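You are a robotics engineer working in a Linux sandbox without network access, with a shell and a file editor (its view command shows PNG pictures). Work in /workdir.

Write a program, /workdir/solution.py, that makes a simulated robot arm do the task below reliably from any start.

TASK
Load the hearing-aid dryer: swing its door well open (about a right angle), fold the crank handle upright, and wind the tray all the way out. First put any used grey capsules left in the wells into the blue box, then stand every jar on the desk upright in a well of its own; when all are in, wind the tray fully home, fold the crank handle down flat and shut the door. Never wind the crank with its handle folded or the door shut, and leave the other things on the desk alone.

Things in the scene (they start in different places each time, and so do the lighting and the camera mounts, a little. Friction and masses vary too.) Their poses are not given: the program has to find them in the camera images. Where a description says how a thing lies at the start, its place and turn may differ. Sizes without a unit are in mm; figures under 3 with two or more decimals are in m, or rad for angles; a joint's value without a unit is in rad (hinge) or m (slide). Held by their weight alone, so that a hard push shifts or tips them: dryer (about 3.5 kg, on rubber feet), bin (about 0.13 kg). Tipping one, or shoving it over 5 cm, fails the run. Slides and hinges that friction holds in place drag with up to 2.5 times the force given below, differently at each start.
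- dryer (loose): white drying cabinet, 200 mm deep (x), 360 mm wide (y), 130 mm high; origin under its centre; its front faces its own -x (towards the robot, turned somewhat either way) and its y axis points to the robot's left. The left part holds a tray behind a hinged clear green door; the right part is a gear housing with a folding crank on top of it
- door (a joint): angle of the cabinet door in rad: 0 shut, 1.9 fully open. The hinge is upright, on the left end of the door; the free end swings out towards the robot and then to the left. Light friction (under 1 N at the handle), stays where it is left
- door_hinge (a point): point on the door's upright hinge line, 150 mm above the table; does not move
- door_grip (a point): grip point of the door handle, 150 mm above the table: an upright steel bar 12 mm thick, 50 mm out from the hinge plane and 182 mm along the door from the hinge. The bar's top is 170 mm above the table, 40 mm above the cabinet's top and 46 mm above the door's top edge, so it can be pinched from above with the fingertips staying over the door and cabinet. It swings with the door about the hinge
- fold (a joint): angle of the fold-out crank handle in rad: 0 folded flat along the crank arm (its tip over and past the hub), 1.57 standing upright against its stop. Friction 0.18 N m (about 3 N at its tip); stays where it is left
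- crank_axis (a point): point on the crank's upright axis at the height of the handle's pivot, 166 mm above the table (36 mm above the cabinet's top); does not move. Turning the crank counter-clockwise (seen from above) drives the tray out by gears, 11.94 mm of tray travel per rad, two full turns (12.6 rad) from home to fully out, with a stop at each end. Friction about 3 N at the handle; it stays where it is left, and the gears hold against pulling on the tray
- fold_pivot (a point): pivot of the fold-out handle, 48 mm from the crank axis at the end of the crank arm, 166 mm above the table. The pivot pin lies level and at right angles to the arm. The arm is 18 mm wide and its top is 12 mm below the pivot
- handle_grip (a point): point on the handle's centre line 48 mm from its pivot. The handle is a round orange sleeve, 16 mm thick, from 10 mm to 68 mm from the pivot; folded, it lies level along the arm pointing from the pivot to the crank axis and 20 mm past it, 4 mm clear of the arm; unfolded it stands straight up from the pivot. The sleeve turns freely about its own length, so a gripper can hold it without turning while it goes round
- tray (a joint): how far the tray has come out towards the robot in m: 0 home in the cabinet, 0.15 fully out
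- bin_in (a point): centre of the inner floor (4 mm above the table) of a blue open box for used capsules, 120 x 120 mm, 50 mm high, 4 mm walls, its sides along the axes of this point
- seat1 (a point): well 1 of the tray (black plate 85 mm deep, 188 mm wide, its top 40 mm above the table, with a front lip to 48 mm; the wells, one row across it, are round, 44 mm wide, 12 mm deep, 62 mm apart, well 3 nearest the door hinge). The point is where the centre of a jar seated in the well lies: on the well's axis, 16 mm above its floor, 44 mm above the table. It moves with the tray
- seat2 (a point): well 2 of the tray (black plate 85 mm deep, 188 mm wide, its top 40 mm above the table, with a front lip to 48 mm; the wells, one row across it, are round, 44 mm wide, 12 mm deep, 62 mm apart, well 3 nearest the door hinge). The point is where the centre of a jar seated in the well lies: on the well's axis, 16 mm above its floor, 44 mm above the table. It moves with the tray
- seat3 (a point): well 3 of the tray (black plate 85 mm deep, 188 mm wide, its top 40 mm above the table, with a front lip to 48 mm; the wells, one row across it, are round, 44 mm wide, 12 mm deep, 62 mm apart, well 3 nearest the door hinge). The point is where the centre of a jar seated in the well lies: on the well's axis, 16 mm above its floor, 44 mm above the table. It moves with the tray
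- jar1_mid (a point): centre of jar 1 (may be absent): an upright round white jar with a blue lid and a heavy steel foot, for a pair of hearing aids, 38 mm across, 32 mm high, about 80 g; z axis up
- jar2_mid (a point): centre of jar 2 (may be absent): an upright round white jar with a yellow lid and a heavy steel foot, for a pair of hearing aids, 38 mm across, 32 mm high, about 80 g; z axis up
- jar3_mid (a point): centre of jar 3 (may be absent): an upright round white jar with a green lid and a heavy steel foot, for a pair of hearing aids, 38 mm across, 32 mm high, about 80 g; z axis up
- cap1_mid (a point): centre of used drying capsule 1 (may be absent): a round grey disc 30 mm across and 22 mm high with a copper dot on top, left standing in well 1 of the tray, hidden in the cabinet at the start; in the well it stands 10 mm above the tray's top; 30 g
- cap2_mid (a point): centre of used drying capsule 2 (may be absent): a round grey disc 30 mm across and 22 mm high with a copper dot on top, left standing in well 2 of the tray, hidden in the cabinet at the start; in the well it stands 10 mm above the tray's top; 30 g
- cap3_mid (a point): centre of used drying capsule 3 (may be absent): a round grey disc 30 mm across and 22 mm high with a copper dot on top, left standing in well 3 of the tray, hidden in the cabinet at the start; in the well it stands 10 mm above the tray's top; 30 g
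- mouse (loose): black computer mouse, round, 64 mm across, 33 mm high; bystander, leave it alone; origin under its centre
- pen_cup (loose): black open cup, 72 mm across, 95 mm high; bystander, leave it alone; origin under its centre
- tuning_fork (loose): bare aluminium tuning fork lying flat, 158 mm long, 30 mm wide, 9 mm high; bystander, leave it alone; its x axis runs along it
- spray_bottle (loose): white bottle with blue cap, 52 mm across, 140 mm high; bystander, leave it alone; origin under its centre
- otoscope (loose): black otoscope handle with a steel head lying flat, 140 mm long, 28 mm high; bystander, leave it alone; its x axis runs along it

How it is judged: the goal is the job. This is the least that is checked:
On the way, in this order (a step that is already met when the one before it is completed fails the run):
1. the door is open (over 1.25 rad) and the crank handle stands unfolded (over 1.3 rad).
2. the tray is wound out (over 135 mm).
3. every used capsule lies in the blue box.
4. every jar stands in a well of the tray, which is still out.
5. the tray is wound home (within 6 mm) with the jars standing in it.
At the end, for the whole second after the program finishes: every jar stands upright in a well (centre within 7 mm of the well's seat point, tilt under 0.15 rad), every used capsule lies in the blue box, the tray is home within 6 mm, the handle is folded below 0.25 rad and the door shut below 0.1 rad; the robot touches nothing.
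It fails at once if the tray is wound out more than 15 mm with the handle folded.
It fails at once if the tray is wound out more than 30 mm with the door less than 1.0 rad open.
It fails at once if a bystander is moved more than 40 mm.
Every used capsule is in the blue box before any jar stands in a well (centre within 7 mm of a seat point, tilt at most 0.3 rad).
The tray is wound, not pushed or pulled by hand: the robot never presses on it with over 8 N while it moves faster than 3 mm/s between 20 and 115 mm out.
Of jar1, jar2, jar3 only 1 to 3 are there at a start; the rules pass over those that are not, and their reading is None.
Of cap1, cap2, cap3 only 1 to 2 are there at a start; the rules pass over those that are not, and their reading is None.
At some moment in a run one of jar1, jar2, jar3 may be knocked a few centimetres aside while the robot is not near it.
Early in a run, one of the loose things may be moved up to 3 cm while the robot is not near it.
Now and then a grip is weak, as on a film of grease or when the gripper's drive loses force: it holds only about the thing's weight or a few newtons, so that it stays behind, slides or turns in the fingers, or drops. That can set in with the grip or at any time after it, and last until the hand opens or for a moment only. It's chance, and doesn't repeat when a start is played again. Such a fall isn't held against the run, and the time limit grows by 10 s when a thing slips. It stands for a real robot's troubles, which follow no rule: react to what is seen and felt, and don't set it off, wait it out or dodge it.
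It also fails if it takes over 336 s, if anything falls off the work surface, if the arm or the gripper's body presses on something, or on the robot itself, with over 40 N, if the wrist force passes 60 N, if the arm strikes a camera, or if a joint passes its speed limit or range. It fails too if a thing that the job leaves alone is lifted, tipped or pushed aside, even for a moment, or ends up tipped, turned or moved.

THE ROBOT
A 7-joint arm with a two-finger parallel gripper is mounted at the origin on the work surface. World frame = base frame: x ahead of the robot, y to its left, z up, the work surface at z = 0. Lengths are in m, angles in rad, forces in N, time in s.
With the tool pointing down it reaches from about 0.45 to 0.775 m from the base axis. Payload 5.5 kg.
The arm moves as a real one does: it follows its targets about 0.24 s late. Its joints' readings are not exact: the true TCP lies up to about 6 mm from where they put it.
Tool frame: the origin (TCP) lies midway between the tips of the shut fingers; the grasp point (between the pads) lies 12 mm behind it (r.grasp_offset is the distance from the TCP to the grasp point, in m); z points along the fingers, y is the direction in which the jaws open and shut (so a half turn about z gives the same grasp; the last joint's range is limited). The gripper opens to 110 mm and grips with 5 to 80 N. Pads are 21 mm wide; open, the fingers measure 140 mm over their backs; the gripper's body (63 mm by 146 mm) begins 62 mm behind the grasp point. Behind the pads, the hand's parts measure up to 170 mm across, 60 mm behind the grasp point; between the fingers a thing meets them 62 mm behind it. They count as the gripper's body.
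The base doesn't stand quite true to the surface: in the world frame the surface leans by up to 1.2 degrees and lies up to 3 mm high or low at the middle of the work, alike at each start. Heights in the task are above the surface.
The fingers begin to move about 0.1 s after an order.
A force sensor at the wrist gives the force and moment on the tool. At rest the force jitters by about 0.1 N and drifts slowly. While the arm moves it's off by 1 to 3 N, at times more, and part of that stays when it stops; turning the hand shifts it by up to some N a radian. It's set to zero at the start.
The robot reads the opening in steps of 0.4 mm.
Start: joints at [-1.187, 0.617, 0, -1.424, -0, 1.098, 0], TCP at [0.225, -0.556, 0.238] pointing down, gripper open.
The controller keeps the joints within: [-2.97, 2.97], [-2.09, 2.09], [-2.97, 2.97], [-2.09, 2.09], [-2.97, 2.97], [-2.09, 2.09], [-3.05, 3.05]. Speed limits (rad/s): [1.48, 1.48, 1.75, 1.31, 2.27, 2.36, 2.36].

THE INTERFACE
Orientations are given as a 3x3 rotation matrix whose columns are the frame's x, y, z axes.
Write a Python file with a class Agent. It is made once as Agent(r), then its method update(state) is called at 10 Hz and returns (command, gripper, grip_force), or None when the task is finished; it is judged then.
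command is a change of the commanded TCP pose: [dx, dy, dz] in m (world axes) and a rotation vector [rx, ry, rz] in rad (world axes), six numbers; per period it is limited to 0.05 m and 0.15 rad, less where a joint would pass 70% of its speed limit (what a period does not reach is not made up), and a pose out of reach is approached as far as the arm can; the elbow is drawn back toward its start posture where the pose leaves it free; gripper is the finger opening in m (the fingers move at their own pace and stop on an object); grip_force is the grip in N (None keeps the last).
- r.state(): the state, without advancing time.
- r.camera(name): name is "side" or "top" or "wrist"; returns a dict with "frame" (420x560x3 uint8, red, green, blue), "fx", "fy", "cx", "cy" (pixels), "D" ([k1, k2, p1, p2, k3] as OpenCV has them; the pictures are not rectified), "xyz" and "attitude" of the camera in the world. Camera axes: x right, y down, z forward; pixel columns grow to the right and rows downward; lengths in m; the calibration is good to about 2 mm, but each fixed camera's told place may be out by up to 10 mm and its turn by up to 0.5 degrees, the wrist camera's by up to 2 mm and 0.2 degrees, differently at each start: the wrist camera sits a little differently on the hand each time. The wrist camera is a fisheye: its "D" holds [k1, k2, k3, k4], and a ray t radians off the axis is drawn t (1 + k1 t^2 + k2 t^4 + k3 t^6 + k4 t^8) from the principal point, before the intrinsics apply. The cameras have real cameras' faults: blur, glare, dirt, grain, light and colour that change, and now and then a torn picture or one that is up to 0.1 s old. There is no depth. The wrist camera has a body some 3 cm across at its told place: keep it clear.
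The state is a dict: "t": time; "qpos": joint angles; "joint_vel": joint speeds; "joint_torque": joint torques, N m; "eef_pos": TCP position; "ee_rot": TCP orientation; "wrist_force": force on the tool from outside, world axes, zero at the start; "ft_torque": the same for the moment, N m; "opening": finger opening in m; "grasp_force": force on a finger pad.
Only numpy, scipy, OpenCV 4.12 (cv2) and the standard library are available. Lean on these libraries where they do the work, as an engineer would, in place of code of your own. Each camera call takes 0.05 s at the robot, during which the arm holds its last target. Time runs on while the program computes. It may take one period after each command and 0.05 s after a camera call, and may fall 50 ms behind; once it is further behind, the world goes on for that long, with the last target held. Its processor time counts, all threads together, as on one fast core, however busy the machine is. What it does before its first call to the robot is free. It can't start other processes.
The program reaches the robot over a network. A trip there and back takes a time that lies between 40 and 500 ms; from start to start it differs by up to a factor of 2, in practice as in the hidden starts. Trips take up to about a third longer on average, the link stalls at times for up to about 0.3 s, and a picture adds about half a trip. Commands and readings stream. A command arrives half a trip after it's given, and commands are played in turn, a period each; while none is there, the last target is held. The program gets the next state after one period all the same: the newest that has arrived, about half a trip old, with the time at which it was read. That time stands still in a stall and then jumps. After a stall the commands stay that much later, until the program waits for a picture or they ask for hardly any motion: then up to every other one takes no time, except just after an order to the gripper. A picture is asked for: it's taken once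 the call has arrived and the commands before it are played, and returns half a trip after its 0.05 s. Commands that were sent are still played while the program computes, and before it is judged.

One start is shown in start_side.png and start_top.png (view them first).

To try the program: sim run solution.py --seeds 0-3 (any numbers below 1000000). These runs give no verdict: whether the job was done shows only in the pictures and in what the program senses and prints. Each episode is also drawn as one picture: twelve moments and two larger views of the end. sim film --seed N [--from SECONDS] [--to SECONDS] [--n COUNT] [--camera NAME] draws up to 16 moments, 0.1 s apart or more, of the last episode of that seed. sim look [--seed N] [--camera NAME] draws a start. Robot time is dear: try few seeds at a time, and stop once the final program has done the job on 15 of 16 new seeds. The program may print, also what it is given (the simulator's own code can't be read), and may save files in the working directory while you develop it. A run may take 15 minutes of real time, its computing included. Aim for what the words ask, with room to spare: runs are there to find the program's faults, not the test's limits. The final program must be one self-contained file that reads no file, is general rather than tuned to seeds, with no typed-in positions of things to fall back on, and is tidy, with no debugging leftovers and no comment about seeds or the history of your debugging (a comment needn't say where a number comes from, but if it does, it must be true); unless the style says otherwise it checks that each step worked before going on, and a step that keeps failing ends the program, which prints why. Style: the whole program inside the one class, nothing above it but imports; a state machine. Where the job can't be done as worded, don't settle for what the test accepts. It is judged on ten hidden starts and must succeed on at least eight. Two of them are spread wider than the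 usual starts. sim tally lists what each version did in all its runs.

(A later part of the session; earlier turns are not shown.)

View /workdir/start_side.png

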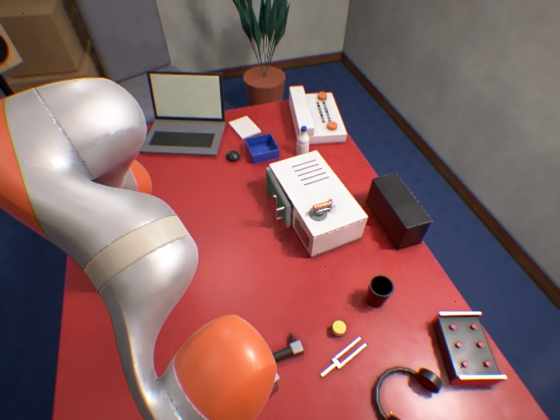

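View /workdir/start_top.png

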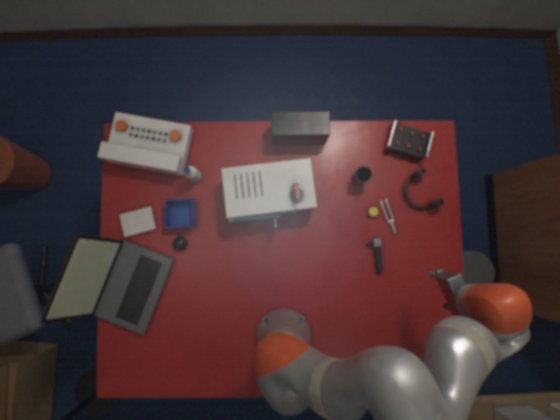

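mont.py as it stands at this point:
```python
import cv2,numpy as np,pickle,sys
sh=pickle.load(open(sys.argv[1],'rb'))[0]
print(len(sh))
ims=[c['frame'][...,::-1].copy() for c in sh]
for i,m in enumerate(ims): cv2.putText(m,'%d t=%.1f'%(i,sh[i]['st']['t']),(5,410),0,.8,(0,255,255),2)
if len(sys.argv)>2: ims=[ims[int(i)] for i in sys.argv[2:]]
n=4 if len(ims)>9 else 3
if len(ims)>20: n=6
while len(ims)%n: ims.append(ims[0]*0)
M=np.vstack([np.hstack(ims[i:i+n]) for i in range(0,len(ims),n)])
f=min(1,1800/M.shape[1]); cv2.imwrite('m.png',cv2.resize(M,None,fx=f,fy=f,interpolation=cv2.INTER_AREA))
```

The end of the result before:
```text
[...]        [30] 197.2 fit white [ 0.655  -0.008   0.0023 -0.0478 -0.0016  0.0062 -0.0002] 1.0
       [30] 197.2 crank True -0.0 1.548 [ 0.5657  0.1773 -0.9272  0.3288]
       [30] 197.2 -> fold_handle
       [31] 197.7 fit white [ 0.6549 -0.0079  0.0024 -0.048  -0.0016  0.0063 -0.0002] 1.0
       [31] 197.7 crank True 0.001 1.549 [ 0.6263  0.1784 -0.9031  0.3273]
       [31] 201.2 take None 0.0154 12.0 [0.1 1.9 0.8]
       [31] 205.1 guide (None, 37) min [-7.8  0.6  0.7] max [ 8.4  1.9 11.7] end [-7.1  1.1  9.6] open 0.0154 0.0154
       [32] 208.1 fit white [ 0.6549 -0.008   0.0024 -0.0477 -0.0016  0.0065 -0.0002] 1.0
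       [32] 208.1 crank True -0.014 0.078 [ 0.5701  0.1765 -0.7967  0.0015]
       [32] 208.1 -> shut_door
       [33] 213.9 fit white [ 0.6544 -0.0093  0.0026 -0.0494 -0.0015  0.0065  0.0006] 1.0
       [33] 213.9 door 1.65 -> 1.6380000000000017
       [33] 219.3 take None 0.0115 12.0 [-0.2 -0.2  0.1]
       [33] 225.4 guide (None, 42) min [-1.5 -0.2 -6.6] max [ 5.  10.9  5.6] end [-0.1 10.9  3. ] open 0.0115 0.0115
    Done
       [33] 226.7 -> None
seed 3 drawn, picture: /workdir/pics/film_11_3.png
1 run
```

View /workdir/pics/film_11_3.png

```bash
cd /workdir; head -2 out.txt; python3 mont.py data/s3.pkl 13 15 18 19 20 23 25 26 27 28 32 33
```

View /workdir/m.png

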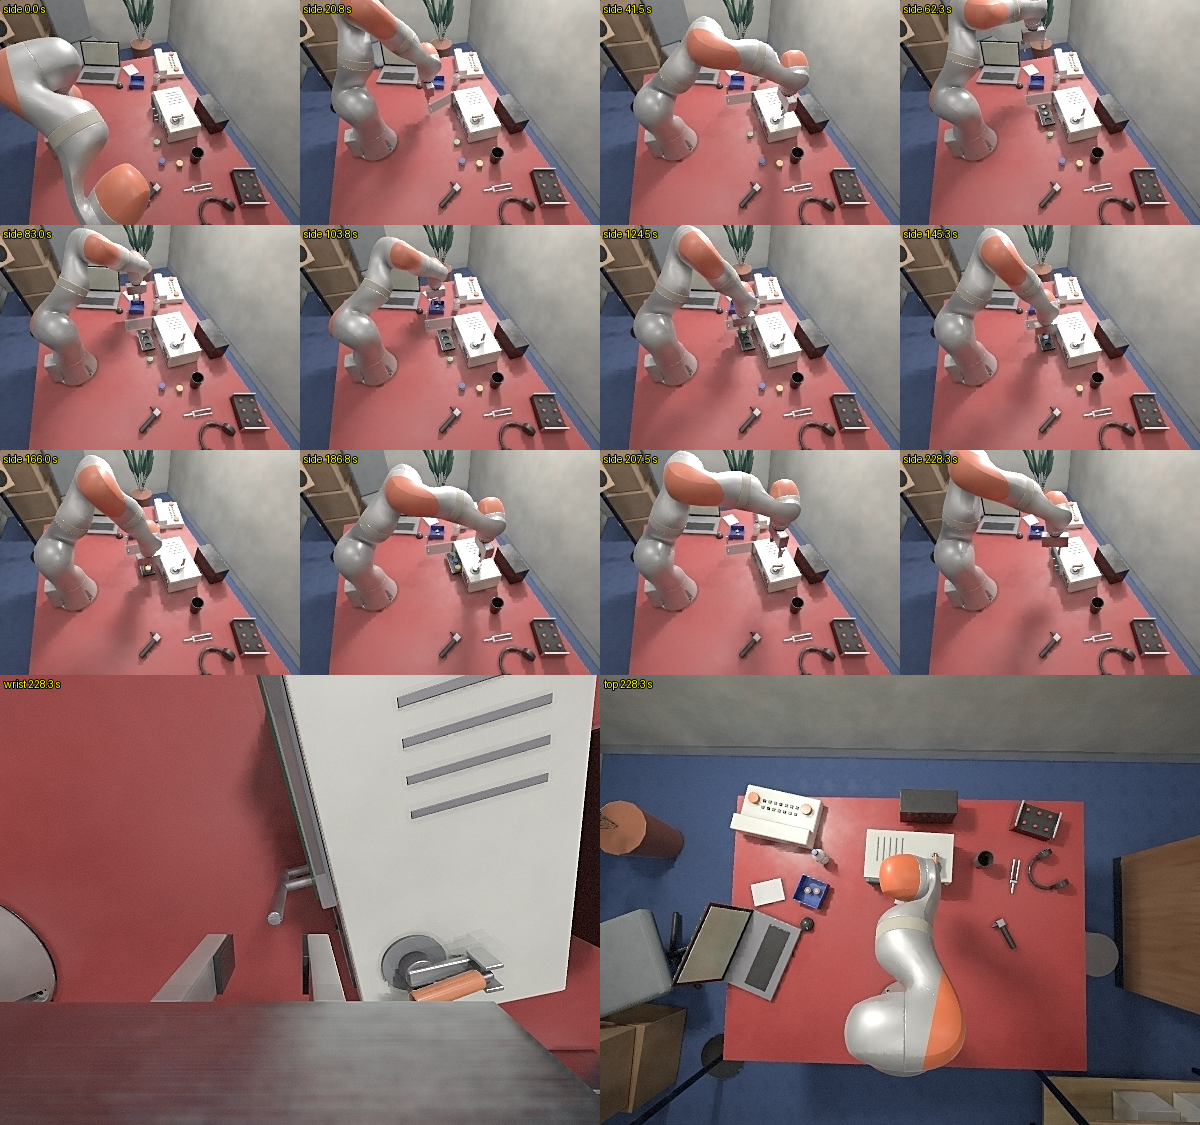

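```text
seed 3: ran (228.29 s, 1.57 s of it while the program computed)
  peaks (forces smoothed over 0.04 s; joint_speed as a share of its limit): {'wrist_N': 13.0, 'joint_speed': 0.53}
34
```

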